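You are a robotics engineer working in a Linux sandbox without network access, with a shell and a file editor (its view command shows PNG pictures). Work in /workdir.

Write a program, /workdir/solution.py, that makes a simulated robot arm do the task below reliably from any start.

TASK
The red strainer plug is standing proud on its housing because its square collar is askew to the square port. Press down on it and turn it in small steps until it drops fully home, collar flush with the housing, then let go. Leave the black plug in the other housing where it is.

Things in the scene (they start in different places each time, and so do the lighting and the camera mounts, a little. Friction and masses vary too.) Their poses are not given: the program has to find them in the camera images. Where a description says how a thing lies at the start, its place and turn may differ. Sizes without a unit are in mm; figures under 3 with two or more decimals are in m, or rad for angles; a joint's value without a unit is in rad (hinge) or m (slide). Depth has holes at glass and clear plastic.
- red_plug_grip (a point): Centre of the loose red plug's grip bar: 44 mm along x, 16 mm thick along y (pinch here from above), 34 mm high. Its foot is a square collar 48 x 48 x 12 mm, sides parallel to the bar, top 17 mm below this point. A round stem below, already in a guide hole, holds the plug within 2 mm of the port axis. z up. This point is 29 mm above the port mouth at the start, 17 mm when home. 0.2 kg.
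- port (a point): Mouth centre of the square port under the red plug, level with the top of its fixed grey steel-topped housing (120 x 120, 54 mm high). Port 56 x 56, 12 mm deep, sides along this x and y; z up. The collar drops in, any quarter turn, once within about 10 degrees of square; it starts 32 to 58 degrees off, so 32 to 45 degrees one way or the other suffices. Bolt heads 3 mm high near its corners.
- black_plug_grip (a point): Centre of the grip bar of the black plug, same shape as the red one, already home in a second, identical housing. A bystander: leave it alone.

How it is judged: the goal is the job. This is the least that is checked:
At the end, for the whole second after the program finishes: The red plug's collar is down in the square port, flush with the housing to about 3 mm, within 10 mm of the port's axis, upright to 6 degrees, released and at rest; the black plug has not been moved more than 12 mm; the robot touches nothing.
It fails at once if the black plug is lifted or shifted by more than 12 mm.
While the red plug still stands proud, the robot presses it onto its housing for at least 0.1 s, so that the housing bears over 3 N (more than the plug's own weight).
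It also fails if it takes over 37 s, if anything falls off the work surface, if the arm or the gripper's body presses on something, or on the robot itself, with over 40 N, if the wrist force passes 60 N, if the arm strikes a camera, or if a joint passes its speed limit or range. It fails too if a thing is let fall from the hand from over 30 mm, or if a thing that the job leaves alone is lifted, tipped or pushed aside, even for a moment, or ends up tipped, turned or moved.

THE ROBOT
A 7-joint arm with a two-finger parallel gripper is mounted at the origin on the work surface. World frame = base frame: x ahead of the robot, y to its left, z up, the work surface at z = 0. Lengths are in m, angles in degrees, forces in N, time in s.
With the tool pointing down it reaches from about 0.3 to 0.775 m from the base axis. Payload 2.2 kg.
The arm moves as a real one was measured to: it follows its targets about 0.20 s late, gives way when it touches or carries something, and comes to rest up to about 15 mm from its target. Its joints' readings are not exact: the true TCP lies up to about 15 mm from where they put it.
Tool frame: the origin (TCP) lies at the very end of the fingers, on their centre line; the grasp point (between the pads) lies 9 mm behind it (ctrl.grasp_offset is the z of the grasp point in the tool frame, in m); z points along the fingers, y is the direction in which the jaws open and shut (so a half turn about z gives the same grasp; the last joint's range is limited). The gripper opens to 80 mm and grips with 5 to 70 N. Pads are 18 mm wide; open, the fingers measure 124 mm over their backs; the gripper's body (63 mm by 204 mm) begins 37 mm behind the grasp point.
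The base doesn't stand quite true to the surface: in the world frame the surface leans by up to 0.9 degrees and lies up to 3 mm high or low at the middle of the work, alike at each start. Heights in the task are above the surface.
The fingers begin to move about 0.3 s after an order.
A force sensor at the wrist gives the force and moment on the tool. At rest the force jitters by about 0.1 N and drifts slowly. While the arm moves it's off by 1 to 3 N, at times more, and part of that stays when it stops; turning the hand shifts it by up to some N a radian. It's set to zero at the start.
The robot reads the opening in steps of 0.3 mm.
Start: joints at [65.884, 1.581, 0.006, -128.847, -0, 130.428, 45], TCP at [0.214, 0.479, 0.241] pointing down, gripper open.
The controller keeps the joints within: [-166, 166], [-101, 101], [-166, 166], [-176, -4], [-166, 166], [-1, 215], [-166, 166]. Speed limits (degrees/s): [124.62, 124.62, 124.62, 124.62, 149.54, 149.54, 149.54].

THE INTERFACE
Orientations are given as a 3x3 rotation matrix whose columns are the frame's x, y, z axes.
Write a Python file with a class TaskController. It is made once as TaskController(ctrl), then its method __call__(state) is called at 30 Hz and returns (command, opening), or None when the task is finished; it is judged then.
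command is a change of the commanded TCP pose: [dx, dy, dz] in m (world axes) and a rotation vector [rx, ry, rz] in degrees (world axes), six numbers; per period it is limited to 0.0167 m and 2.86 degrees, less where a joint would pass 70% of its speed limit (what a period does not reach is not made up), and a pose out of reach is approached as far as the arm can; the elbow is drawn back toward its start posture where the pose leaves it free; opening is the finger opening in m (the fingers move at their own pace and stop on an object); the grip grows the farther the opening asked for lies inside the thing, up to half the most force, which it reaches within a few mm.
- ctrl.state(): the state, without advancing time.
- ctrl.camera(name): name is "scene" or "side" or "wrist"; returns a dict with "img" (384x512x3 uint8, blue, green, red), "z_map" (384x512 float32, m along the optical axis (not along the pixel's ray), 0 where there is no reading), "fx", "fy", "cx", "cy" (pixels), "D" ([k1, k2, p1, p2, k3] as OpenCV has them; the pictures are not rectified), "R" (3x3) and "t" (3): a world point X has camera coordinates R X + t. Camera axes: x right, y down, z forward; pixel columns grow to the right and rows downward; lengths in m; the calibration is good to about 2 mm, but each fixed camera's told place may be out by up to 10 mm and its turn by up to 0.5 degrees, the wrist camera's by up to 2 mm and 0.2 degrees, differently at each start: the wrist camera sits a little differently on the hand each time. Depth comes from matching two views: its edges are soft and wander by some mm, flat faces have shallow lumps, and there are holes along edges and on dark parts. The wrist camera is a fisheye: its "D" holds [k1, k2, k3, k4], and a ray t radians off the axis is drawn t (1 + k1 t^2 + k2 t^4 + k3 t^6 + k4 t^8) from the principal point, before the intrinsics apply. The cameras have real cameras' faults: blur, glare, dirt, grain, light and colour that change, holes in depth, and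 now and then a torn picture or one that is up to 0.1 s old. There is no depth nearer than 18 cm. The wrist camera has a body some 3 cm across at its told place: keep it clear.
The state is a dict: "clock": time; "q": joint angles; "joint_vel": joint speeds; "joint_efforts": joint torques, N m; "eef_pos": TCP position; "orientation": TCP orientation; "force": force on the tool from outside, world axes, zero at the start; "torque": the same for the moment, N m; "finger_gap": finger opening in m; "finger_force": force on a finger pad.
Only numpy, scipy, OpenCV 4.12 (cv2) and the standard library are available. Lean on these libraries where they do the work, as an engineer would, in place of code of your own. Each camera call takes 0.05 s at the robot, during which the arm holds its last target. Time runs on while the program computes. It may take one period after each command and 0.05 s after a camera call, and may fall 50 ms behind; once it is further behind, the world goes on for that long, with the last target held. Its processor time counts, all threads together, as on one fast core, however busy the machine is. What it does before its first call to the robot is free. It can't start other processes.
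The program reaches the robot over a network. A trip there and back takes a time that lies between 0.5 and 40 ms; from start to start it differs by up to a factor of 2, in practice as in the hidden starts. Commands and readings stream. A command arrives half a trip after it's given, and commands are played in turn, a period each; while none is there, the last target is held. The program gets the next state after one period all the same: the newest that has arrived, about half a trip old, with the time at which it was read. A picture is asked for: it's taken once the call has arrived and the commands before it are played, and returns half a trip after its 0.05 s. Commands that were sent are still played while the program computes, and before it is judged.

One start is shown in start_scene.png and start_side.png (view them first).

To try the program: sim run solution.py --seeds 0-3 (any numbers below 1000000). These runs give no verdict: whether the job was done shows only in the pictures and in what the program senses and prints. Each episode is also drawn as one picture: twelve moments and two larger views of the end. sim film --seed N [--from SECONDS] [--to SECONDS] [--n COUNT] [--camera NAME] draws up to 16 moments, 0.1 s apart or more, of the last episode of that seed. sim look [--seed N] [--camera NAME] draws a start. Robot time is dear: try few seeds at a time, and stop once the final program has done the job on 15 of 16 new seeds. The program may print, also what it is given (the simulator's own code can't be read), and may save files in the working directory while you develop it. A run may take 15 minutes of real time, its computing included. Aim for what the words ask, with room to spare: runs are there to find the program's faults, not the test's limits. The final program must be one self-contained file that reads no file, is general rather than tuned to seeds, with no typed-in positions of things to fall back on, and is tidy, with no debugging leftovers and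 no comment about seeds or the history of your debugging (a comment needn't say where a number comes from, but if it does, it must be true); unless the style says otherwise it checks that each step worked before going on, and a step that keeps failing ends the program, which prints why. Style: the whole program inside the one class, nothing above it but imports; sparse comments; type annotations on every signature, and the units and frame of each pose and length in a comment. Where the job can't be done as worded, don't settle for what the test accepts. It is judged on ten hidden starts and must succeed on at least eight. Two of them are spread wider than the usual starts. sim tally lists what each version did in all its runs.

View /workdir/start_scene.png

View /workdir/start_side.png

```bash
cd /workdir; ls -la; sim --help; sim run --help; sim look --help; nproc; python3 -V
```

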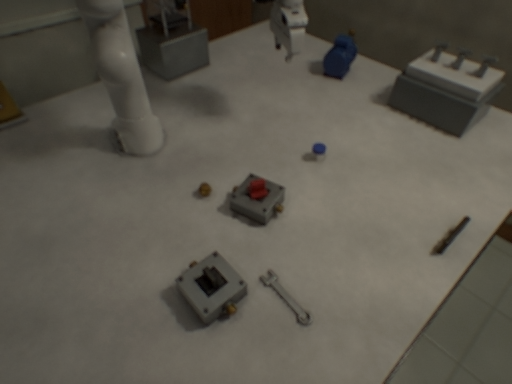

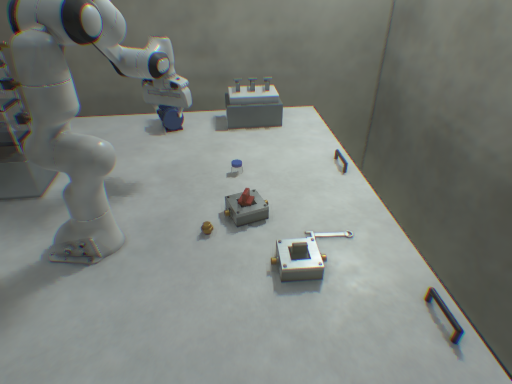

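```text
total 380
drwxr-xr-x  3 agent agent   4096 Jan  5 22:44 .
drwxr-xr-x 23 root  root    4096 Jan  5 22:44 ..
drwxr-xr-x  2 agent agent   4096 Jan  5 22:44 pics
-rw-r--r--  1 agent agent 189570 Jan  1  1970 start_scene.png
-rw-r--r--  1 agent agent 180571 Jan  1  1970 start_side.png
usage: sim [-h] {run,look,film,tally} ...

positional arguments:
  {run,look,film,tally}

options:
  -h, --help            show this help message and exit
usage: sim run [-h] [--seeds SEEDS] [--film] program

positional arguments:
  program

options:
  -h, --help     show this help message and exit
  --seeds SEEDS
  --film
usage: sim look [-h] [--seed SEED] [--camera CAMERA]

options:
  -h, --help       show this help message and exit
  --seed SEED
  --camera CAMERA
4
Python 3.13.15
```

```bash
cd /workdir; mkdir -p data; cat > probe0.py <<'E'
import numpy as np, pickle, time
class TaskController:
    def __init__(s, ctrl):
        s.c=ctrl
    def __call__(s, st):
        d={n:s.c.camera(n) for n in ("scene","side","wrist")}
        d['st']=st
        pickle.dump(d,open(f"data/p0_{time.time_ns()}.pkl","wb"))
        print(st, s.c.grasp_offset)
        for n in ("scene","side","wrist"): print(n,{k:v for k,v in d[n].items() if k not in("img","z_map")})
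        return None
E
sim run probe0.py --seeds 0-1; ls data pics; for s in 2 3 4 5; do sim look --seed $s; done
```

```text
seed 0: ran (1.56 s)
  peaks (forces smoothed over 0.04 s; joint_speed as a share of its limit): {'wrist_N': 0.05, 'joint_speed': 0.0}
  printed:
    {'clock': 0.0, 'q': array([ 6.58817160e+01,  1.52736100e+00,  4.99766403e-03, -1.28845861e+02,
           -6.53167431e-06,  1.30424951e+02,  4.50006520e+01]), 'joint_vel': array([-0.03896713, -0.0376378 , -0.03749475, -0.0555289 ,  0.00514926,
            0.08009215,  0.00926276]), 'joint_efforts': array([ 1.38091986e-01, -2.86499923e+01,  1.85363789e-01,  2.08648722e+01,
            4.74596815e-01,  2.25379134e+00,  2.19859795e-02]), 'eef_pos': array([0.21451666, 0.47926025, 0.24167884]), 'orientation': array([[ 4.08553365e-01,  9.12734361e-01,  3.66804344e-04],
           [ 9.12733988e-01, -4.08553530e-01,  8.24969835e-04],
           [ 9.02837525e-04, -2.24941047e-06, -9.99999592e-01]]), 'force': array([0., 0., 0.]), 'torque': array([-0.0041746 , -0.00270029, -0.00627926]), 'finger_force': 0.0, 'finger_gap': 0.080384} -0.0088
    scene {'fx': 330.72, 'fy': 330.72, 'cx': 251.74, 'cy': 197.9, 'D': array([0.05, 0.  , 0.  , 0.  , 0.  ]), 'R': array([[ 0.68325239,  0.73016488, -0.00504076],
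           [ 0.54693922, -0.51634809, -0.65897051],
           [-0.48375992,  0.44748619, -0.75215188]]), 't': array([-0.38625719, -0.18362115,  1.20632695])}
    side {'fx': 342.26, 'fy': 342.26, 'cx': 255.772, 'cy': 191.344, 'D': array([0., 0., 0., 0., 0.]), 'R': array([[ 0.99306959, -0.11732687,  0.00687028],
           [-0.06061025, -0.56134336, -0.82536054],
           [ 0.10069356,  0.81922404, -0.56456423]]), 't': array([-0.51634789,  0.14062779,  1.11231238])}
    wrist {'fx': 143.168, 'fy': 143.168, 'cx': 255.89466666666667, 'cy': 192.58266666666665, 'D': array([ 0.07109, -0.02798,  0.00305, -0.00044]), 'R': array([[ 9.12769236e-01, -4.08475193e-01,  5.80974875e-04],
           [-3.83636357e-01, -8.56774800e-01,  3.44615855e-01],
           [-1.40269263e-01, -3.14777634e-01, -9.38743615e-01]]), 't': array([-0.01098198,  0.44814918,  0.52100303])}
seed 1: ran (1.55 s)
  peaks (forces smoothed over 0.04 s; joint_speed as a share of its limit): {'wrist_N': 0.05, 'joint_speed': 0.0}
  printed:
    {'clock': 0.0, 'q': array([ 6.58820653e+01,  1.52768107e+00,  4.51060390e-03, -1.28846209e+02,
            9.21271527e-05,  1.30425875e+02,  4.49999617e+01]), 'joint_vel': array([-0.03285953, -0.02212668,  0.04219074, -0.01939665,  0.01039206,
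            0.04838894,  0.02122866]), 'joint_efforts': array([ 1.40666321e-01, -2.86308368e+01,  1.94572533e-01,  2.08876747e+01,
            4.91660286e-01,  2.26114840e+00,  2.16860559e-02]), 'eef_pos': array([0.21451789, 0.47926032, 0.24167469]), 'orientation': array([[ 4.08545578e-01,  9.12737846e-01,  3.67642227e-04],
           [ 9.12737469e-01, -4.08545743e-01,  8.29491406e-04],
           [ 9.07306866e-04, -3.32420986e-06, -9.99999588e-01]]), 'force': array([0., 0., 0.]), 'torque': array([ 0.00619644, -0.01417716,  0.00419446]), 'finger_force': 0.0, 'finger_gap': 0.080384} -0.0088
    scene {'fx': 330.72, 'fy': 330.72, 'cx': 251.74, 'cy': 197.9, 'D': array([0.05, 0.  , 0.  , 0.  , 0.  ]), 'R': array([[ 0.70198288,  0.71219228,  0.00147953],
           [ 0.51631693, -0.50748234, -0.68983948],
           [-0.49054751,  0.48501941, -0.72396084]]), 't': array([-0.40384496, -0.16907792,  1.18578687])}
    side {'fx': 342.26, 'fy': 342.26, 'cx': 255.772, 'cy': 191.344, 'D': array([0., 0., 0., 0., 0.]), 'R': array([[ 0.9900873 , -0.13871956, -0.02200046],
           [-0.09789505, -0.56924368, -0.81631991],
           [ 0.10071592,  0.81038171, -0.5771809 ]]), 't': array([-0.51003559,  0.16209082,  1.11097041])}
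    wrist {'fx': 143.168, 'fy': 143.168, 'cx': 255.89466666666667, 'cy': 192.58266666666665, 'D': array([ 0.07109, -0.02798,  0.00305, -0.00044]), 'R': array([[ 9.12769355e-01, -4.08474928e-01,  5.81157429e-04],
           [-3.83636160e-01, -8.56774872e-01,  3.44615895e-01],
           [-1.40269032e-01, -3.14777781e-01, -9.38743600e-01]]), 't': array([-0.01098352,  0.44814897,  0.5210032 ])}
2 run
data:
p0_1799213722796639939.pkl
p0_1799213722920010777.pkl

pics:
picture: /workdir/pics/look_1.png
picture: /workdir/pics/look_2.png
picture: /workdir/pics/look_3.png
picture: /workdir/pics/look_4.png
```

```bash
cd /workdir; cat > v.py <<'E'
import cv2,numpy as np,pickle,glob
ims=[cv2.imread(f'pics/look_{i}.png') for i in range(1,5)]
print(ims[0].shape)
cv2.imwrite('a.png',np.vstack([np.hstack(ims[:2]),np.hstack(ims[2:])]))
d=pickle.load(open(sorted(glob.glob('data/p0*'))[0],'rb'))
N=("scene","side","wrist")
cv2.imwrite('b.png',np.vstack([np.hstack([d[n]['img'] for n in N]),np.hstack([cv2.applyColorMap(np.clip(d[n]['z_map']*(150 if n!='wrist' else 400),0,255).astype('uint8'),cv2.COLORMAP_JET) for n in N])]))
w=d['wrist'];st=d['st'];O=st['orientation']
print(O.T@(-w['R'].T@w['t']-st['eef_pos']),O.T@w['R'].T)
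E
python3 v.py
```

View /workdir/a.png

View /workdir/b.png

```text
(384, 512, 3)
[ 0.07524919  0.01074262 -0.09290862] [[ 8.62754519e-05 -9.38432272e-01 -3.45463258e-01]
 [ 9.99999826e-01 -1.20492081e-04  5.77048615e-04]
 [-5.83146630e-04 -3.45463248e-01  9.38432099e-01]]
```

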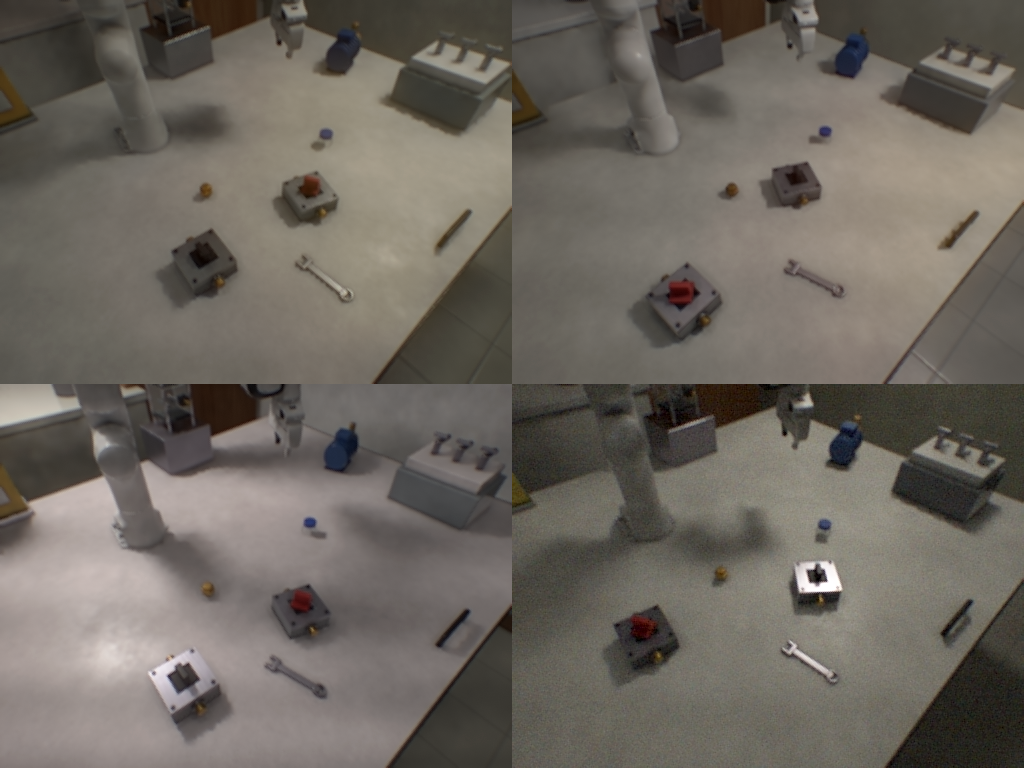

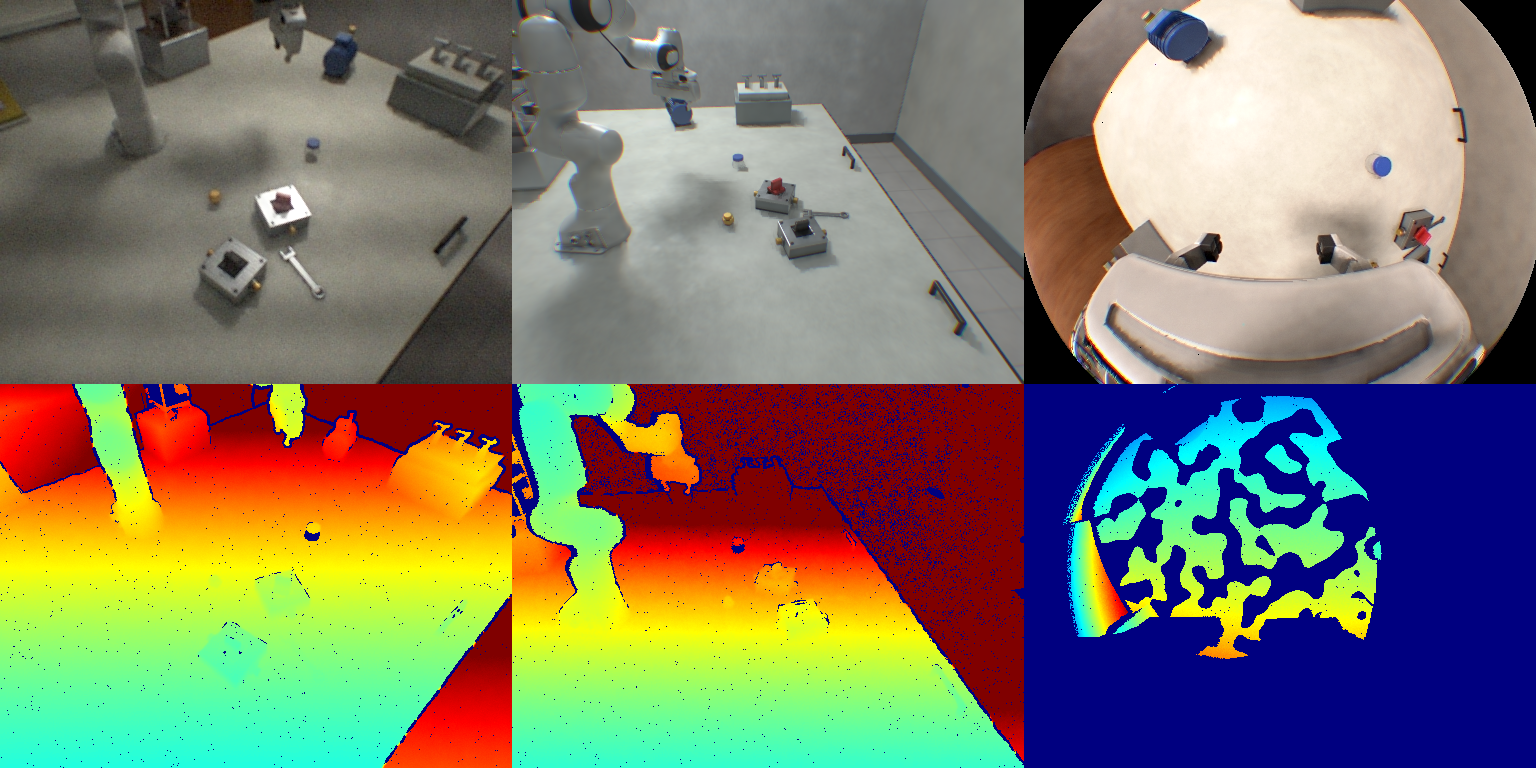

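```bash
cd /workdir; cat > probe1.py <<'E'
import numpy as np, pickle, time, cv2
from scipy.spatial.transform import Rotation as Rot
class TaskController:
    def __init__(s, ctrl):
        s.c=ctrl; s.st=ctrl.state(); s.p=s.st['eef_pos'].copy(); s.R=s.st['orientation'].copy(); s.g=s.run(); s.log=[]; s.op=0.08
    def __call__(s, st):
        s.st=st; s.log.append((st,s.p.copy(),s.R.copy()))
        return next(s.g,None)
    def cloud(s,c):
        v,u=np.mgrid[:384,:512]
        K=np.array([[c['fx'],0,c['cx']],[0,c['fy'],c['cy']],[0,0,1]])
        n=cv2.undistortPoints(np.stack([u,v],-1).reshape(-1,1,2).astype('f4'),K,c['D']).reshape(384,512,2)
        X=np.dstack([n,np.ones((384,512))])*c['z_map'][...,None]
        return (X-c['t'])@c['R']
    def move(s,p,yaw,T):
        R=Rot.from_euler('z',yaw,degrees=True).as_matrix()@np.diag([1,-1,-1.])
        d=np.r_[p-s.p,Rot.from_matrix(R@s.R.T).as_rotvec(degrees=True)]
        t=np.linspace(0,1,int(T*30)+1)
        for f in np.diff(3*t**2-2*t**3):
            s.p=s.p+d[:3]*f; s.R=Rot.from_rotvec(d[3:]*f,degrees=True).as_matrix()@s.R
            yield d*f,s.op
        for i in range(24): yield np.zeros(6),s.op
        print(round(s.st['clock'],2),(s.st['eef_pos']-s.p).round(4),Rot.from_matrix(s.st['orientation']@s.R.T).as_rotvec(degrees=True).round(2),s.st['force'].round(2))
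    def run(s):
        d={n:s.c.camera(n) for n in ("scene","side")}
        best=[]
        for n in d:
            X=s.cloud(d[n]); im=cv2.GaussianBlur(d[n]['img'],(3,3),0).astype('f4'); b,g,r=im[...,0],im[...,1],im[...,2]
            m=(r>1.5*g)&(r>1.5*b)&(r-g>15)&(X[...,2]>.055)&(X[...,2]<.12)&(np.hypot(X[...,0],X[...,1])<.85)&(X[...,0]>.1)
            if m.sum(): best.append((m.sum(),np.median(X[m],0)))
        print(best)
        P=max(best,key=lambda a:a[0])[1]; d['P']=P; d['w']=[]
        for off,z,yaw,T in ((-.03,.22,0,3),(-.03,.16,0,1),(0,.13,0,1),(0,.13,60,1.5)):
            yield from s.move(np.array([P[0]+off,P[1],z]),yaw,T)
            d['w'].append((s.c.camera('wrist'),s.st))
        d['log']=s.log
        pickle.dump(d,open(f"data/p1_{time.time_ns()}.pkl","wb"))
E
sim run probe1.py --seeds 0-3
cat > v.py <<'E'
import cv2,numpy as np,pickle,glob
rows=[]
for f in sorted(glob.glob('data/p1*')):
    d=pickle.load(open(f,'rb'))
    ims=[w['img'] for w,_ in d['w']]+[cv2.applyColorMap(np.clip((d['w'][0][0]['z_map']-.15)*1200,0,255).astype('uint8'),cv2.COLORMAP_JET)]
    rows.append(np.hstack([cv2.resize(i[80:290,150:360],None,fx=1.8,fy=1.8,interpolation=cv2.INTER_CUBIC) for i in ims]))
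cv2.imwrite('a.png',np.vstack(rows))
E
python3 v.py
```

View /workdir/a.png

```text
seed 0: ran (11.52 s)
  peaks (forces smoothed over 0.04 s; joint_speed as a share of its limit): {'wrist_N': 0.52, 'joint_speed': 0.37}
  printed:
    [(np.int64(1), array([0.57765522, 0.12122309, 0.10124814])), (np.int64(151), array([0.56232374, 0.11363642, 0.06803964]))]
    3.96 [-0.0047 -0.0037 -0.0011] [-0.54 -0.37  1.14] [ 1.34 -1.31 -0.09]
    5.84 [-0.0011 -0.003   0.0004] [-0.88  0.71  1.03] [ 1.55 -1.39 -0.02]
    7.73 [-0.0069 -0.0031  0.0012] [-0.59  0.61  0.48] [ 1.44 -1.11 -0.01]
    10.12 [-0.0069 -0.0001  0.0017] [ 0.32  0.69 -1.16] [ 0.36 -0.27  0.06]
seed 1: ran (11.49 s)
  peaks (forces smoothed over 0.04 s; joint_speed as a share of its limit): {'wrist_N': 0.76, 'joint_speed': 0.37}
  printed:
    [(np.int64(408), array([ 0.58932365, -0.1813492 ,  0.07133016])), (np.int64(255), array([ 0.57813774, -0.19244346,  0.06718242]))]
    3.95 [-0.0028  0.0012 -0.0026] [-0.43 -0.57  0.07] [-1.42 -0.11 -0.36]
    5.83 [-0.0004  0.0023 -0.0006] [0.91 0.46 0.03] [-1.28 -0.17  0.1 ]
    7.71 [-0.0062  0.0038  0.001 ] [0.95 0.32 0.43] [-1.27  0.01  0.07]
    10.09 [-0.0056  0.0042  0.0016] [ 0.62  0.4  -1.08] [-0.04  0.07  0.03]
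seed 2: ran (11.56 s)
  peaks (forces smoothed over 0.04 s; joint_speed as a share of its limit): {'wrist_N': 0.49, 'joint_speed': 0.37}
  printed:
    [(np.int64(272), array([0.59321121, 0.20185365, 0.07285145])), (np.int64(88), array([0.59338581, 0.20050252, 0.07176532]))]
    3.97 [-0.0035 -0.0036 -0.0017] [-0.18 -0.7   0.98] [-0.52 -0.44  0.08]
    5.86 [-0.0015 -0.0016 -0.    ] [-0.1   0.9   0.67] [-0.56 -0.58  0.18]
    7.75 [-0.0076 -0.0018  0.001 ] [ 0.42  0.91 -0.21] [-0.67 -0.25 -0.22]
    10.14 [-0.0072 -0.0017  0.0019] [ 0.16  0.73 -1.07] [-0.03 -0.01 -0.15]
seed 3: ran (11.48 s)
  peaks (forces smoothed over 0.04 s; joint_speed as a share of its limit): {'wrist_N': 0.84, 'joint_speed': 0.36}
  printed:
    [(np.int64(542), array([ 0.59450681, -0.27537843,  0.07352386])), (np.int64(202), array([ 0.58101127, -0.28158006,  0.07216009]))]
    3.95 [-0.0014  0.0026 -0.0036] [ 0.08 -0.77  0.23] [ 0.19 -0.42 -0.17]
    5.83 [ 0.0001  0.0023 -0.0014] [1.03 0.26 0.47] [ 0.28 -0.51 -0.16]
    7.72 [-0.0057  0.005   0.001 ] [0.95 0.2  0.47] [-0.2  -0.62 -0.3 ]
    10.09 [-0.0049  0.0051  0.0019] [ 0.64  0.28 -1.01] [-0.01 -0.01  0.01]
seed 0 drawn, picture: /workdir/pics/film_6_0.png
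seed 1 drawn, picture: /workdir/pics/film_6_1.png
seed 2 drawn, picture: /workdir/pics/film_6_2.png
seed 3 drawn, picture: /workdir/pics/film_6_3.png
4 run
```

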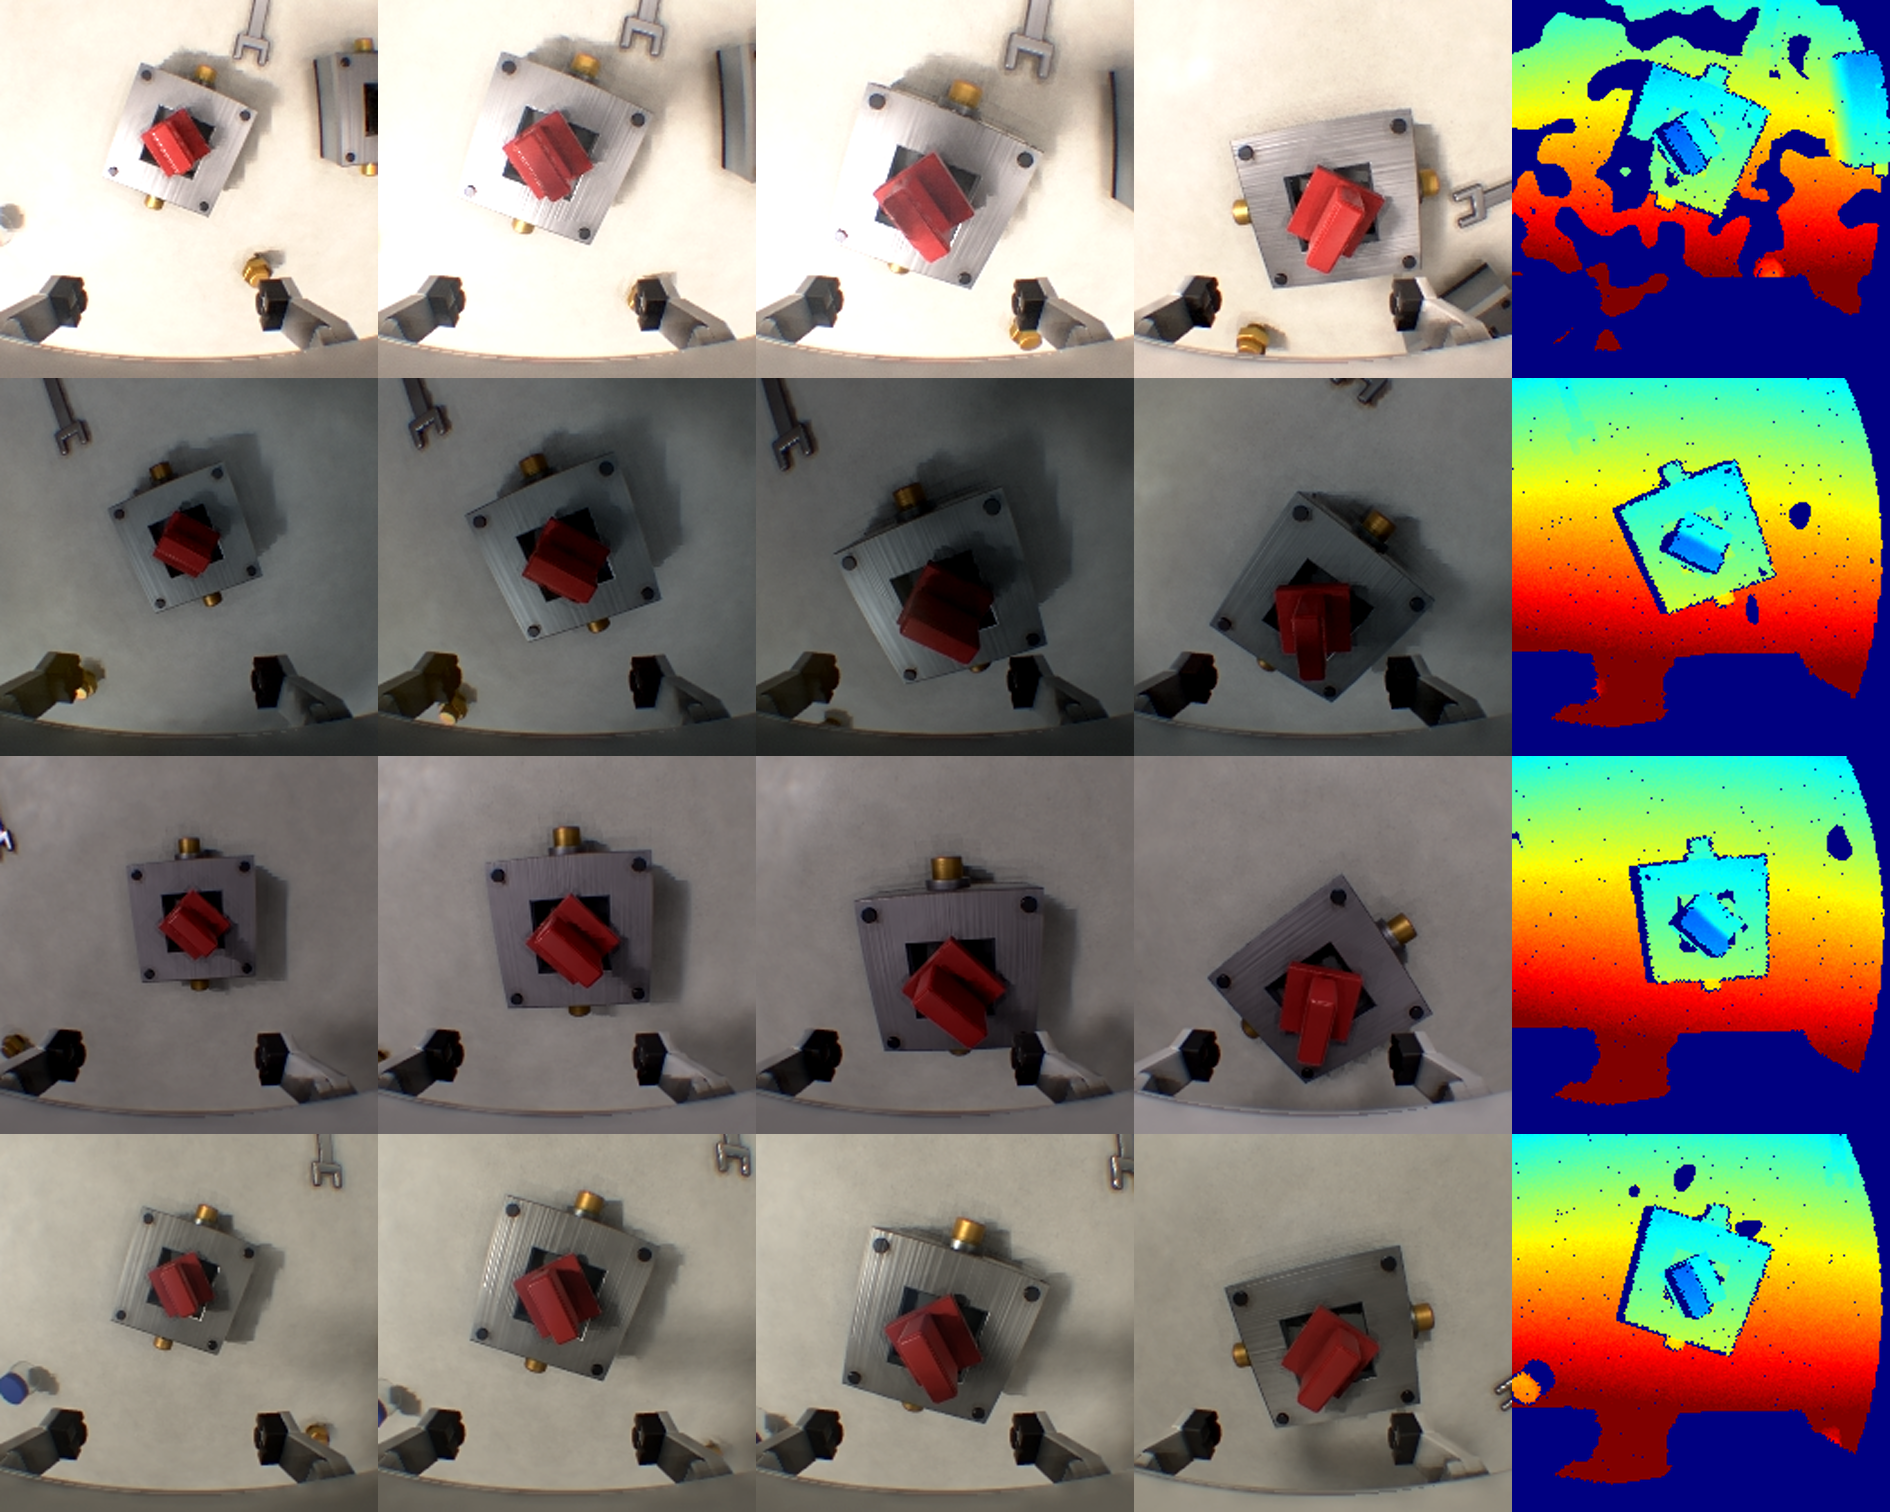

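```bash
cd /workdir; cat > v.py <<'E'
import cv2,numpy as np,pickle,glob
rows=[]
def cloud(c):
    v,u=np.mgrid[:384,:512]
    K=np.array([[c['fx'],0,c['cx']],[0,c['fy'],c['cy']],[0,0,1]])
    n=cv2.fisheye.undistortPoints(np.stack([u,v],-1).reshape(-1,1,2).astype('f4'),K,c['D']).reshape(384,512,2)
    X=np.dstack([n,np.ones((384,512))])*c['z_map'][...,None]
    return (X-c['t'])@c['R']
for f in sorted(glob.glob('data/p1*')):
    d=pickle.load(open(f,'rb')); P=d['P']; ims=[]
    for c,st in d['w'][:2]:
        X=cloud(c); m=(c['z_map']>0)&(np.abs(X[...,:2]-P[:2]).max(-1)<.1); X=X[m]; col=c['img'][m]
        r=np.linalg.norm(X[:,:2]-P[:2],axis=1)
        top=np.median(X[(r<.07)&(X[:,2]>.03),2]); tab=np.median(X[X[:,2]<.02,2])
        H=X[abs(X[:,2]-top)<.004]; B=X[X[:,2]>top+.038]
        print(P.round(4),round(tab,4),round(top,4),cv2.minAreaRect((H[:,:2]*1000).astype('f4')),'\n   ',len(B),len(B) and (np.median(B[:,2])-top,B.mean(0),cv2.minAreaRect((B[:,:2]*1000).astype('f4'))))
        for cc in (cv2.applyColorMap(np.clip((X[:,2]-top+.015)*3800,0,255).astype('uint8'),cv2.COLORMAP_JET)[:,0],col):
            im=np.zeros((400,400,3),'uint8')
            for i in np.argsort(X[:,2]): cv2.circle(im,tuple(((X[i,:2]-P[:2]+.1)*2000).astype(int)),2,cc[i].tolist(),-1)
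            ims.append(im)
    rows.append(np.hstack(ims))
cv2.imwrite('a.png',np.vstack(rows))
E
python3 v.py
```

View /workdir/a.png

```text
[0.5623 0.1136 0.068 ] 0.0079 0.0618 ((573.6890869140625, 112.76382446289062), (120.86514282226562, 120.04752349853516), 68.8808364868164) 
    286 (np.float64(0.04495382810277708), array([0.57485757, 0.11357131, 0.10665396]), ((573.8672485351562, 114.04476165771484), (43.38459014892578, 15.864008903503418), 32.75603485107422))
[0.5623 0.1136 0.068 ] 0.0078 0.0607 ((568.6146850585938, 115.59846496582031), (122.10157012939453, 113.77052307128906), 70.89167785644531) 
    0 0
[ 0.5893 -0.1813  0.0713] 0.0099 0.064 ((583.0676879882812, -187.43341064453125), (120.9641342163086, 120.32837677001953), 21.26436996459961) 
    298 (np.float64(0.04543720461264622), array([ 0.58319945, -0.18595302,  0.10909437]), ((582.41259765625, -185.98983764648438), (43.40882110595703, 15.535035133361816), 64.85723114013672))
[ 0.5893 -0.1813  0.0713] 0.0104 0.063 ((582.545654296875, -185.82382202148438), (120.8935546875, 121.35249328613281), 21.609210968017578) 
    0 0
[ 0.5945 -0.2754  0.0735] 0.0107 0.0658 ((588.072509765625, -285.7094421386719), (121.58531951904297, 120.60118103027344), 4.521173000335693) 
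    312 (np.float64(0.04536962826366868), array([ 0.58913123, -0.28463425,  0.11084915]), ((587.439208984375, -285.21356201171875), (45.062469482421875, 15.803555488586426), 47.72438430786133))
[ 0.5945 -0.2754  0.0735] 0.0112 0.0645 ((579.8321533203125, -285.14227294921875), (105.3916015625, 122.26166534423828), 3.950514316558838) 
    0 0
[0.5932 0.2019 0.0729] 0.0069 0.061 ((599.9747924804688, 196.533935546875), (120.398193359375, 119.74776458740234), 72.22449493408203) 
    291 (np.float64(0.04521888206054061), array([0.60016933, 0.19738594, 0.10602759]), ((599.0145874023438, 197.70738220214844), (43.20762252807617, 15.848669052124023), 26.123680114746094))
[0.5932 0.2019 0.0729] 0.0074 0.0598 ((594.349853515625, 198.99627685546875), (121.21183013916016, 110.99299621582031), 72.47345733642578) 
    0 0
```

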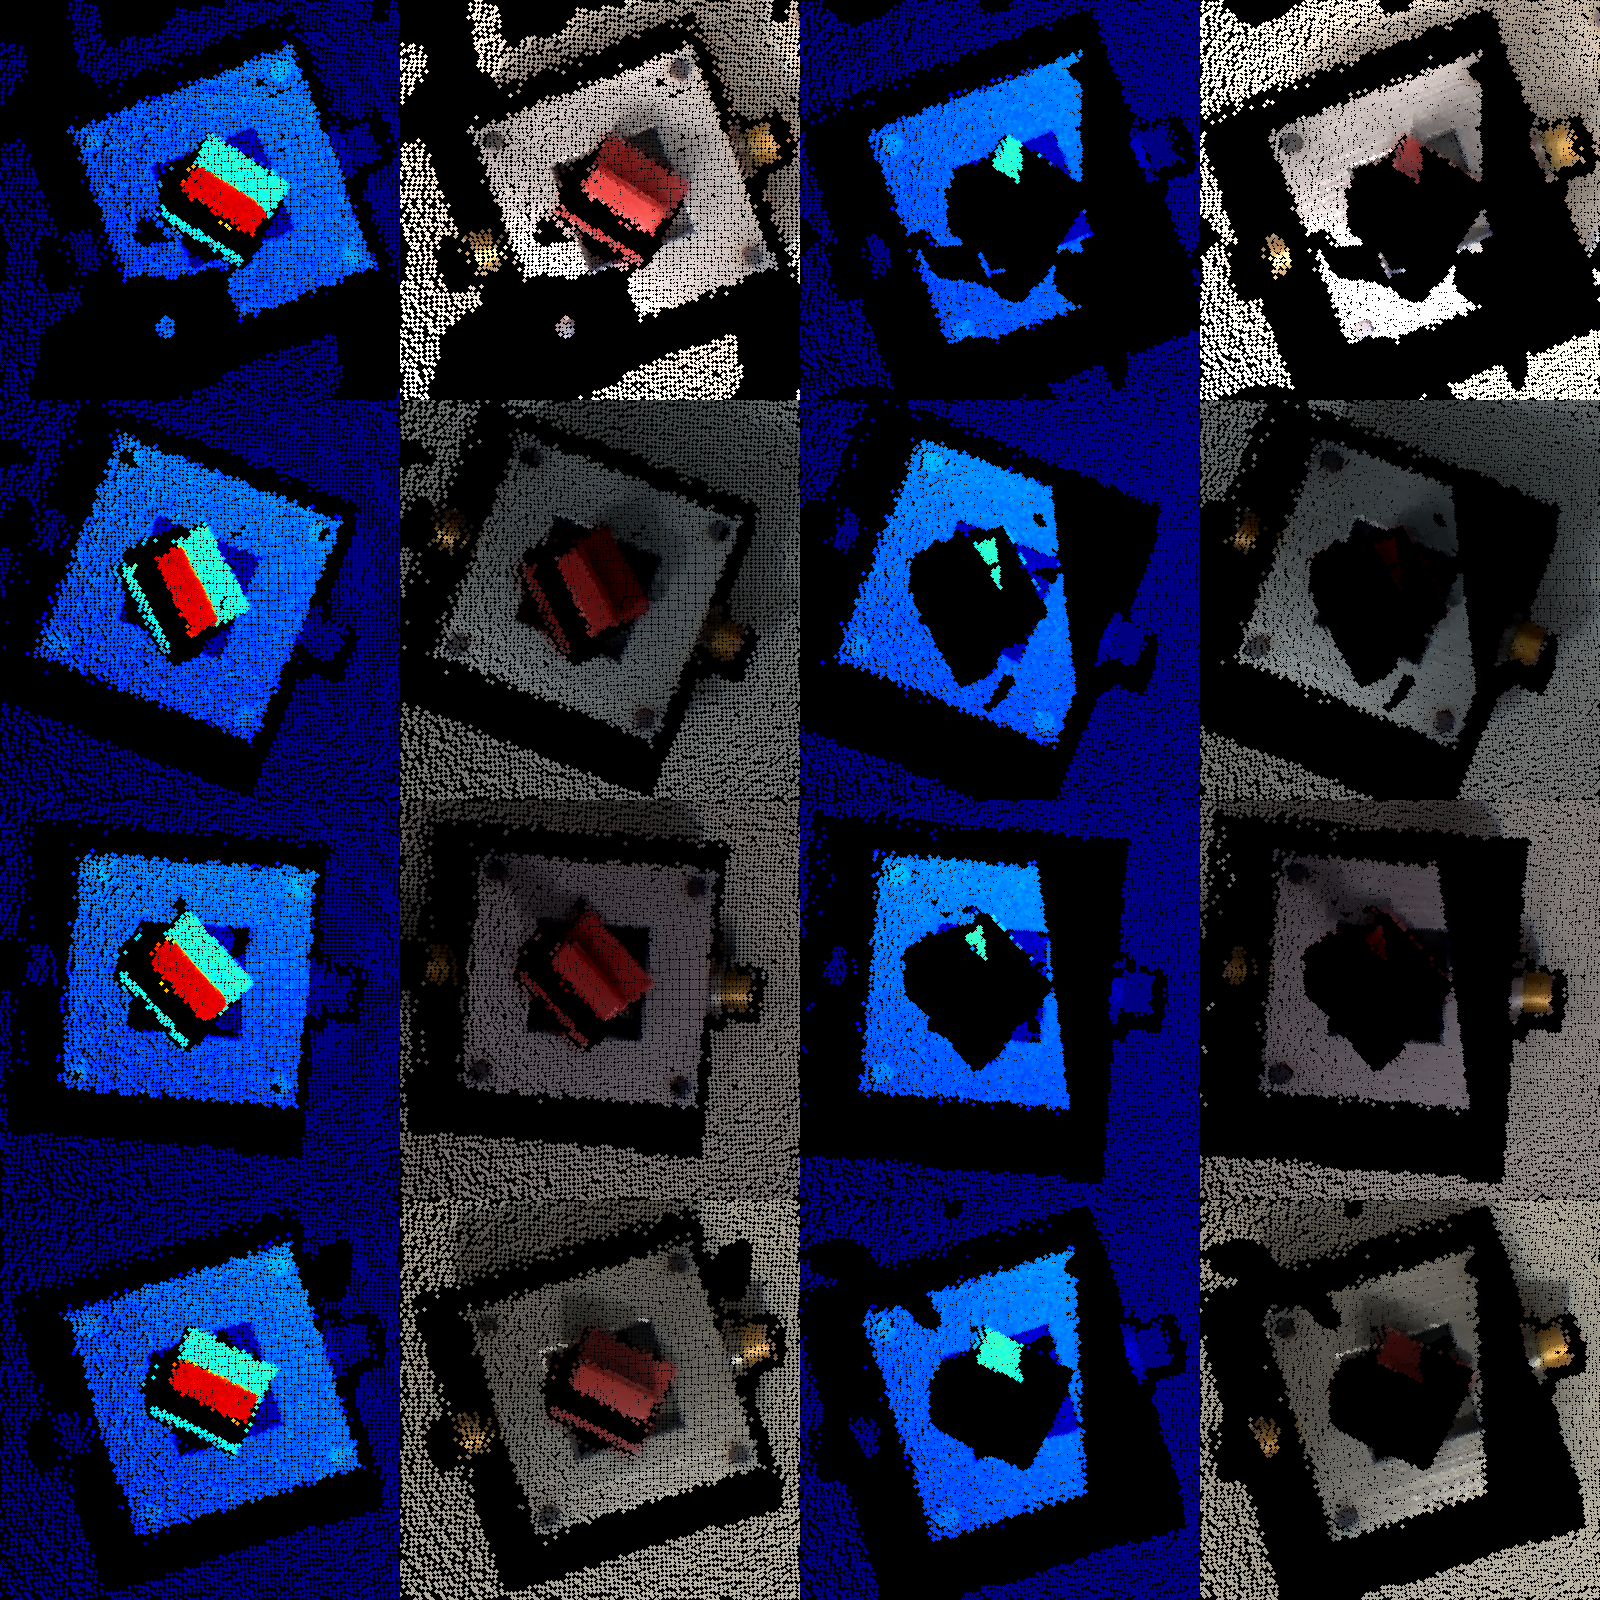

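```bash
cd /workdir; cat > solution.py <<'E'
from collections.abc import Generator
from typing import Any, NamedTuple

import cv2
import numpy as np
from scipy import ndimage
from scipy.spatial.transform import Rotation


class TaskController:
    """Pinches the red plug, presses on it and turns it in steps until it drops into its port.

    Lengths are in m, angles in degrees, forces in N and times in s. Points, rotations and
    yaws are in the world frame unless a comment says otherwise.
    """

    # TCP change (m and rotation vector in degrees, world axes) and finger opening (m).
    Command = tuple[np.ndarray, float]
    Steps = Generator[Command, None, Any]

    class Failure(Exception):
        """A step did not work."""

    class Sighting(NamedTuple):
        foot: np.ndarray  # m, world: where the plug's axis meets the housing's top
        normal: np.ndarray  # unit vector, world: up from the housing's top
        bar_yaw: float  # degrees, world, modulo 180
        port_yaw: float  # degrees, world, modulo 90
        proud: float  # m, collar top above the housing's top

    RATE = 30.0  # Hz
    HOUSING_WIDTH = 0.120  # m
    HOUSING_HEIGHT = 0.054  # m above the surface
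    BAR_LENGTH = 0.044  # m, plug x
    BAR_THICKNESS = 0.016  # m, plug y
    BAR_HEIGHT = 0.034  # m above the collar top
    FLUSH = 0.0025  # m, collar top above the housing's top that counts as home
    LOOK_HEIGHT = 0.165  # m, TCP above the housing's top; keeps the bar in depth range
    TIP_CLEARANCE = 0.006  # m, TCP above the collar top when gripping
    OPEN = 0.060  # m, finger opening
    PRESS = 9.0  # N
    OVERLOAD = 30.0  # N
    TURN_STEP = 5.0  # degrees
    LAST_ATTEMPT = 23.0  # s, no attempt begins later
    LAST_TURN = 31.5  # s, leaves time to let go and withdraw

    def __init__(self, ctrl: Any) -> None:
        self.ctrl = ctrl
        self.state = ctrl.state()
        self.goal_pos = self.state["eef_pos"].copy()  # m, world: where the TCP should be
        self.goal_rot = Rotation.from_matrix(self.state["orientation"])  # tool to world
        self.opening = 0.080  # m
        self.force_zero = np.zeros(3)  # N, world axes
        self.rays: dict[str, np.ndarray] = {}  # per pixel, camera frame, at unit depth
        self.steps = self._run()

    def __call__(self, state: dict[str, Any]) -> Command | None:
        self.state = state
        return next(self.steps, None)

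    # Task

    def _run(self) -> Steps:
        try:
            plug = yield from self._find_plug()
            while plug.proud > self.FLUSH:
                if self.state["clock"] > self.LAST_ATTEMPT:
                    raise self.Failure(f"out of time, collar {plug.proud * 1e3:.1f} mm proud")
                plug = yield from self._attempt(plug)
            print(f"Done: the collar is {plug.proud * 1e3:+.1f} mm from flush.")
        except self.Failure as failure:
            print(f"Stopped: {failure}.")

    def _find_plug(self) -> Steps:
        """Visits the housings, reddest first; returns the wrist camera's Sighting."""
        for _ in range(3):
            for top in self._find_housings()[:2]:
                if self.state["clock"] > self.LAST_ATTEMPT:
                    break
                try:
                    return (yield from self._inspect(top, self._bearing(top)))
                except self.Failure as failure:
                    print(f"Looking elsewhere: {failure}.")
        raise self.Failure("no housing with a red plug was found")

    def _inspect(self, top: np.ndarray, yaw: float) -> Steps:
        """Returns a Sighting from above top (m, world), shifting the view to dodge glare."""
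        rot = self._pointing_down(yaw)
        for shift in ((0, 0, 0), (-0.06, 0.04, -0.02), (-0.06, -0.05, -0.02)):  # m, tool frame
            yield from self._move(top + [0, 0, self.LOOK_HEIGHT] + rot.apply(shift), rot)
            yield from self._wait(0.5)
            plug = self._measure_plug(top)
            if plug is not None:
                return plug
            if self.state["clock"] > self.LAST_TURN:
                break
        raise self.Failure("the wrist camera cannot make out a red plug on this housing")

    def _attempt(self, plug: Sighting) -> Steps:
        """Tries once to seat the plug; returns a Sighting taken after letting go."""
        # Of the two equal grasps, take the one that keeps the last joint far from its limits.
        easy_yaw = self._bearing(plug.foot) + 15
        yaw = easy_yaw + self._wrap(plug.bar_yaw - easy_yaw, 180)
        # Measuring again at the grasp's yaw cancels most of the arm's own error.
        plug = yield from self._inspect(plug.foot, yaw)
        yaw += self._wrap(plug.bar_yaw - yaw, 180)
        try:
            yield from self._grip(plug, yaw)
            yield from self._seat(plug)
        except self.Failure as failure:
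            print(f"Attempt abandoned: {failure}.")
        yield from self._release()
        return (yield from self._inspect(plug.foot, self._hand_yaw()))

    def _grip(self, plug: Sighting, yaw: float) -> Steps:
        pos = plug.foot + plug.normal * (plug.proud + self.TIP_CLEARANCE)  # m, world
        lean = Rotation.align_vectors([plug.normal], [[0, 0, 1]])[0]
        rot = lean * self._pointing_down(yaw)
        self.opening = self.OPEN
        yield from self._zero_force()
        yield from self._move(pos + plug.normal * (self.BAR_HEIGHT + 0.010), rot)
        yield from self._settle(0.003, 0.8)
        yield from self._move(pos, rot, speed=0.06, force_limit=12.0)
        miss = yield from self._settle(0.001, 1.5)
        if miss > 0.005:
            raise self.Failure(f"the hand stopped {miss * 1e3:.0f} mm from the grip")
        yield from self._zero_force()
        self.opening = self.BAR_THICKNESS - 0.010
        for _ in range(self._ticks(2.0)):
            yield self._comply(None)
            on_bar = abs(self.state["finger_gap"] - self.BAR_THICKNESS) < 0.003
            if on_bar and self.state["finger_force"] > 15:
                return
        raise self.Failure("the fingers did not close on the bar")

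    def _seat(self, plug: Sighting) -> Steps:
        yield from self._press()
        home_z = self.state["eef_pos"][2] - plug.proud + self.FLUSH  # m, world, of the TCP
        to_square = self._wrap(plug.port_yaw - self._hand_yaw(), 90)
        turned = 0.0
        # Turn to square; should the collar not drop there, search either side of it.
        for end in to_square + np.sign(to_square) * np.array([0.0, 10.0, -10.0]):
            count = max(1, int(np.ceil(abs(end - turned) / self.TURN_STEP)))
            step = (end - turned) / count
            for _ in range(count):
                if self.state["eef_pos"][2] < home_z:
                    break
                yield from self._turn(plug.normal * step)
                turned += step
            yield from self._press()
            if self.state["eef_pos"][2] < home_z:
                return
        raise self.Failure("the collar did not drop into the port")

    def _press(self) -> Steps:
        """Bears down until the plug carries a steady load and has stopped sinking."""
        heights: list[float] = []  # m, world, of the TCP while loaded
        span = self._ticks(0.35)
        for _ in range(self._ticks(4.0)):
            yield self._bear_down(np.zeros(3))
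            loaded = self._force()[2] > 0.75 * self.PRESS
            heights = heights + [self.state["eef_pos"][2]] if loaded else []
            if len(heights) >= span and np.ptp(heights[-span:]) < 0.0005:
                return
        raise self.Failure("the plug does not bear a steady press")

    def _turn(self, rotvec: np.ndarray) -> Steps:
        """Turns by rotvec (degrees, world axes) and pauses, pressing throughout."""
        count = self._ticks(0.27)
        for _ in range(count):
            yield self._bear_down(rotvec / count)
        for _ in range(self._ticks(0.2)):
            yield self._bear_down(np.zeros(3))

    def _release(self) -> Steps:
        """Takes the load off, opens the fingers and lifts them clear of the bar."""
        for _ in range(self._ticks(0.6)):
            if self._force()[2] < 3.0:
                break
            yield self._comply(0.0)
        self.opening = self.OPEN
        for _ in range(self._ticks(1.5)):
            yield from self._wait(1 / self.RATE)
            if self.state["finger_gap"] > self.OPEN - 0.008:
                break
        else:
            raise self.Failure("the fingers did not open")
        self.goal_pos = self.state["eef_pos"].copy()
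        self.goal_rot = Rotation.from_matrix(self.state["orientation"])
        yield from self._move(self.goal_pos + [0, 0, self.BAR_HEIGHT + 0.025], self.goal_rot)

    # Motion

    def _move(
        self, pos: np.ndarray, rot: Rotation, speed: float = 0.25, force_limit: float = np.inf
    ) -> Steps:
        """Glides the TCP to pos (m, world) and rot (tool to world) at a mean speed in m/s."""
        change = np.r_[pos - self.goal_pos, (rot * self.goal_rot.inv()).as_rotvec(degrees=True)]
        duration = 0.35 + max(np.linalg.norm(change[:3]) / speed, np.linalg.norm(change[3:]) / 60)
        phase = np.linspace(0, 1, self._ticks(duration) + 1)
        self.goal_pos, self.goal_rot = pos, rot
        for share in np.diff(3 * phase**2 - 2 * phase**3):
            if np.linalg.norm(self._force()) > force_limit:
                raise self.Failure("the hand ran into something")
            yield change * share, self.opening

    def _settle(self, tolerance: float, timeout: float) -> Steps:
        """Works off the arm's resting error to tolerance (m); returns what is left (m)."""
        yield from self._wait(0.25)
        for _ in range(self._ticks(timeout)):
            shift = self.goal_pos - self.state["eef_pos"]  # m, world
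            actual = Rotation.from_matrix(self.state["orientation"])
            twist = (self.goal_rot * actual.inv()).as_rotvec(degrees=True)
            if np.linalg.norm(shift) < tolerance and np.linalg.norm(twist) < 0.7:
                break
            yield 0.08 * np.r_[shift, twist], self.opening
        return float(np.linalg.norm(self.goal_pos - self.state["eef_pos"]))

    def _bear_down(self, rotvec: np.ndarray) -> Command:
        """One period of guarded pressing while turning by rotvec (degrees, world axes)."""
        if np.linalg.norm(self._force()) > self.OVERLOAD:
            raise self.Failure("the force on the hand grew too large")
        if self.state["clock"] > self.LAST_TURN:
            raise self.Failure("time ran out while seating the plug")
        change, opening = self._comply(self.PRESS)
        return np.r_[change[:3], rotvec], opening

    def _comply(self, press: float | None) -> Command:
        """Gives way to side loads and holds a downward press (N), or the height if None."""
        force = self._force()
        change = np.zeros(6)
        change[:2] = 4e-5 * (force[:2] - np.clip(force[:2], -2.0, 2.0))  # gain in m/N
        if press is not None:
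            change[2] = 5e-5 * (force[2] - press)  # gain in m/N
        return np.clip(change, -0.0006, 0.0006), self.opening

    def _wait(self, duration: float) -> Steps:
        for _ in range(self._ticks(duration)):
            yield np.zeros(6), self.opening

    def _zero_force(self) -> Steps:
        readings = []
        for command in self._wait(0.15):
            yield command
            readings.append(self.state["force"])
        self.force_zero = np.mean(readings, axis=0)

    def _force(self) -> np.ndarray:
        return self.state["force"] - self.force_zero

    def _hand_yaw(self) -> float:
        return self._bearing(self.state["orientation"][:, 0])

    def _ticks(self, duration: float) -> int:
        return max(1, round(duration * self.RATE))

    # Perception

    def _cloud(self, name: str) -> tuple[np.ndarray, np.ndarray]:
        """Takes a picture; returns its points (m, world) and their redness, from 0 to 1."""
        shot = self.ctrl.camera(name)
        depth = shot["z_map"]  # m along the optical axis
        if name not in self.rays:
            matrix = np.array([[shot["fx"], 0, shot["cx"]], [0, shot["fy"], shot["cy"]], [0, 0, 1]])
            pixels = np.dstack(np.indices(depth.shape, np.float32)[::-1]).reshape(-1, 1, 2)
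            lens = cv2.fisheye if name == "wrist" else cv2
            flat = lens.undistortPoints(pixels, matrix, np.asarray(shot["D"], float))
            self.rays[name] = np.dstack([flat.reshape(*depth.shape, 2), np.ones_like(depth)])
        valid = depth > 0
        points = (self.rays[name][valid] * depth[valid, None] - shot["t"]) @ shot["R"]
        colours = cv2.blur(shot["img"], (3, 3))[valid].astype(np.float32)
        grey = np.array(cv2.mean(shot["img"], valid.astype(np.uint8))[:3]) + 1
        blue, green, red = (colours * (grey.mean() / grey)).T
        # Green in excess of blue counts against red, which rules out brass.
        redness = (red - green - np.abs(green - blue)) / (red + 10)
        return points, np.clip(redness, 0, 1)

    def _find_housings(self) -> list[np.ndarray]:
        """Centres (m, world) of housing-like tops in the fixed cameras, reddest first."""
        clouds = [self._cloud(name) for name in ("scene", "side") * 2]
        points, redness = (np.concatenate(part) for part in zip(*clouds))
        reach = np.hypot(points[:, 0], points[:, 1])  # m from the base axis
        rise = points[:, 2] - self.HOUSING_HEIGHT  # m above a housing's top
        keep = (reach > 0.2) & (reach < 0.9) & (rise > -0.018) & (rise < 0.065)
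        cell = 0.005  # m
        edges = np.arange(-0.9, 0.9 + cell, cell)  # m, world x and y
        x, y = points[keep, :2].T
        raised = np.histogram2d(x, y, [edges, edges])[0] > 0
        raised = ndimage.binary_closing(raised, np.ones((3, 3)))
        red = np.histogram2d(x, y, [edges, edges], weights=redness[keep] ** 2)[0]
        red = ndimage.gaussian_filter(red, 0.025 / cell)
        cover = ndimage.gaussian_filter(raised.astype(np.float32), self.HOUSING_WIDTH / 3 / cell)
        peaks = np.argwhere((cover > 0.35) & (cover == ndimage.maximum_filter(cover, 15)))
        peaks = sorted(peaks, key=lambda peak: -red[tuple(peak)])
        return [np.r_[edges[peak] + cell / 2, self.HOUSING_HEIGHT] for peak in peaks]

    def _measure_plug(self, top: np.ndarray) -> Sighting | None:
        """Median over wrist pictures of the red plug on the housing near top (m, world)."""
        fits = []
        for _ in range(5):
            fit = self._fit_plug(*self._cloud("wrist"), top)
            if fit is not None:
                fits.append(fit)
            if len(fits) == 3:
                feet, normals, bar_yaws, port_yaws, prouds = map(np.array, zip(*fits))
                return self.Sighting(
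                    np.median(feet, axis=0),
                    np.median(normals, axis=0),
                    bar_yaws[0] + np.median(self._wrap(bar_yaws - bar_yaws[0], 180)),
                    port_yaws[0] + np.median(self._wrap(port_yaws - port_yaws[0], 90)),
                    np.median(prouds),
                )
        return None

    def _fit_plug(
        self, points: np.ndarray, redness: np.ndarray, top: np.ndarray
    ) -> Sighting | None:
        """Fits the housing's and the bar's top faces to the points near top (all m, world)."""
        offset = points - top
        radius = np.hypot(offset[:, 0], offset[:, 1])
        near = (radius < 0.115) & (offset[:, 2] > -0.025) & (offset[:, 2] < 0.08)
        offset, radius, redness = offset[near], radius[near], redness[near]
        steel = (radius < 0.065) & (redness < 0.1)
        if steel.sum() < 300:
            return None
        basis = np.c_[offset[:, :2], np.ones(len(offset))]
        height = offset[:, 2] - np.median(offset[steel, 2])  # m above the housing's top
        for band in (0.005, 0.003, 0.002):
            face = np.abs(height) < band
            plane = np.linalg.lstsq(basis[face], offset[face, 2], rcond=None)[0]
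            height = offset[:, 2] - basis @ plane
        upper = (radius < 0.06) & (height > self.BAR_HEIGHT - 0.006)
        red = (radius < 0.06) & (redness > 0.2)
        if face.sum() < 300 or upper.sum() < 60 or red.sum() < 60:
            return None
        bar_top = np.median(height[upper])
        bar = upper & (np.abs(height - bar_top) < 0.004)
        if bar.sum() < 50:
            return None
        port_centre, port_size, port_yaw = self._rectangle(offset[face, :2])
        bar_centre, bar_size, bar_yaw = self._rectangle(offset[bar, :2])
        if (
            np.abs(port_size - self.HOUSING_WIDTH).max() > 0.012
            or np.abs(bar_size - [self.BAR_LENGTH, self.BAR_THICKNESS]).max() > 0.006
            or np.linalg.norm(bar_centre - port_centre) > 0.010
        ):
            return None
        foot = top + np.r_[bar_centre, plane @ np.r_[bar_centre, 1]]
        normal = np.r_[-plane[:2], 1]
        proud = np.median(height[bar]) - self.BAR_HEIGHT
        return self.Sighting(foot, normal / np.linalg.norm(normal), bar_yaw, port_yaw, proud)

    @staticmethod
    def _rectangle(xy: np.ndarray) -> tuple[np.ndarray, np.ndarray, float]:
        """Centre, (long, short) sides and long side's yaw of xy's main patch (m, world axes)."""
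        cells = tuple(((xy - xy.min(axis=0)) / 0.003).astype(int).T)
        grid = np.zeros([axis.max() + 1 for axis in cells], bool)
        grid[cells] = True
        patches = ndimage.label(grid, np.ones((3, 3)))[0][cells]
        main = xy[patches == np.bincount(patches).argmax()]
        centre, size, yaw = cv2.minAreaRect(main.astype(np.float32))
        return np.array(centre), np.sort(size)[::-1], yaw if size[0] >= size[1] else yaw + 90

    # Geometry

    @staticmethod
    def _pointing_down(yaw: float) -> Rotation:
        return Rotation.from_euler("xz", [180, yaw], degrees=True)

    @staticmethod
    def _bearing(vector: np.ndarray) -> float:
        return float(np.degrees(np.arctan2(vector[1], vector[0])))

    @staticmethod
    def _wrap(angle: float | np.ndarray, period: float) -> float | np.ndarray:
        return (angle + period / 2) % period - period / 2
E
cat > wrap.txt <<'E'

import pickle, time
_B=TaskController
class TaskController(_B):
    def __init__(s,c):
        s.log=[]; s.shots=[]; super().__init__(c)
        class P:
            def camera(_,n):
                r=c.camera(n); s.shots.append((n,s.state['clock'],r)); return r
        s.ctrl=P()
    def _find_housings(s):
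        r=super()._find_housings(); print('housings',np.round(r,3).tolist()); return r
    def _measure_plug(s,t):
        n=len(s.shots); r=super()._measure_plug(t)
        print(round(s.state['clock'],1),len(s.shots)-n,r and (r.foot.round(4),r.normal.round(3),'bar %.1f port %.1f off %.1f proud %.1f'%(r.bar_yaw,r.port_yaw,s._wrap(r.port_yaw-r.bar_yaw,90),r.proud*1e3))); return r
    def __call__(s,st):
        r=super().__call__(st)
        g=s.steps; names=[]
        while g is not None: names.append(g.__name__); g=g.gi_yieldfrom
        s.log.append((st,r,s._force(),'/'.join(names[2:]),s.goal_pos))
        if r is None:
            f=f'data/r_{time.time_ns()}.pkl'; print(f); pickle.dump((s.log,s.shots),open(f,'wb'))
        return r
E
cat > off.py <<'E'
import pickle,glob,time,numpy as np
from solution import TaskController as T
for f in sorted(glob.glob('data/p1*')):
    d=pickle.load(open(f,'rb'))
    class C:
        def state(s): return d['w'][0][1]
        def camera(s,n): return d['w'][0][0] if n=='wrist' else d[n]
    t=T(C()); a=time.time(); h=t._find_housings(); b=time.time(); print(d['P'].round(3),np.round(h,3).tolist()); print(t._measure_plug(h[0]),b-a,time.time()-b)
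E
python3 off.py
```

```text
[0.562 0.114 0.068] [[0.558, 0.123, 0.054], [0.608, -0.102, 0.054], [0.148, 0.898, 0.054]]
Sighting(foot=array([0.57394841, 0.1140625 , 0.06126067]), normal=array([-0.01898059,  0.02092163,  0.99960093]), bar_yaw=np.float64(32.34400939941406), port_yaw=np.float64(159.03648376464844), proud=np.float64(0.011566231412232168)) 0.16796517372131348 0.02978682518005371
[ 0.589 -0.181  0.071] [[0.583, -0.177, 0.054], [0.503, 0.258, 0.054], [0.158, 0.898, 0.054]]
Sighting(foot=array([ 0.58197124, -0.18580795,  0.06356737]), normal=array([-0.00946827,  0.03310204,  0.99940713]), bar_yaw=np.float64(63.65139389038086), port_yaw=np.float64(21.63703155517578), proud=np.float64(0.011893454276101445)) 0.14063501358032227 0.036180973052978516
[ 0.595 -0.275  0.074] [[0.588, -0.272, 0.054], [0.503, 0.193, 0.054], [0.153, 0.898, 0.054]]
Sighting(foot=array([ 0.5877662 , -0.28477294,  0.06548552]), normal=array([-0.00495078,  0.0353474 ,  0.99936282]), bar_yaw=np.float64(48.11247253417969), port_yaw=np.float64(94.89284896850586), proud=np.float64(0.011787942694045456)) 0.1205754280090332 0.0328066349029541
[0.593 0.202 0.073] [[0.593, 0.213, 0.054], [0.558, -0.142, 0.054], [0.153, 0.898, 0.054]]
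Sighting(foot=array([0.59897535, 0.19777038, 0.0606071 ]), normal=array([-0.02249449,  0.02413581,  0.99945558]), bar_yaw=np.float64(25.367273330688477), port_yaw=np.float64(72.44844055175781), proud=np.float64(0.011618725843458445)) 0.12105703353881836 0.032952070236206055
```

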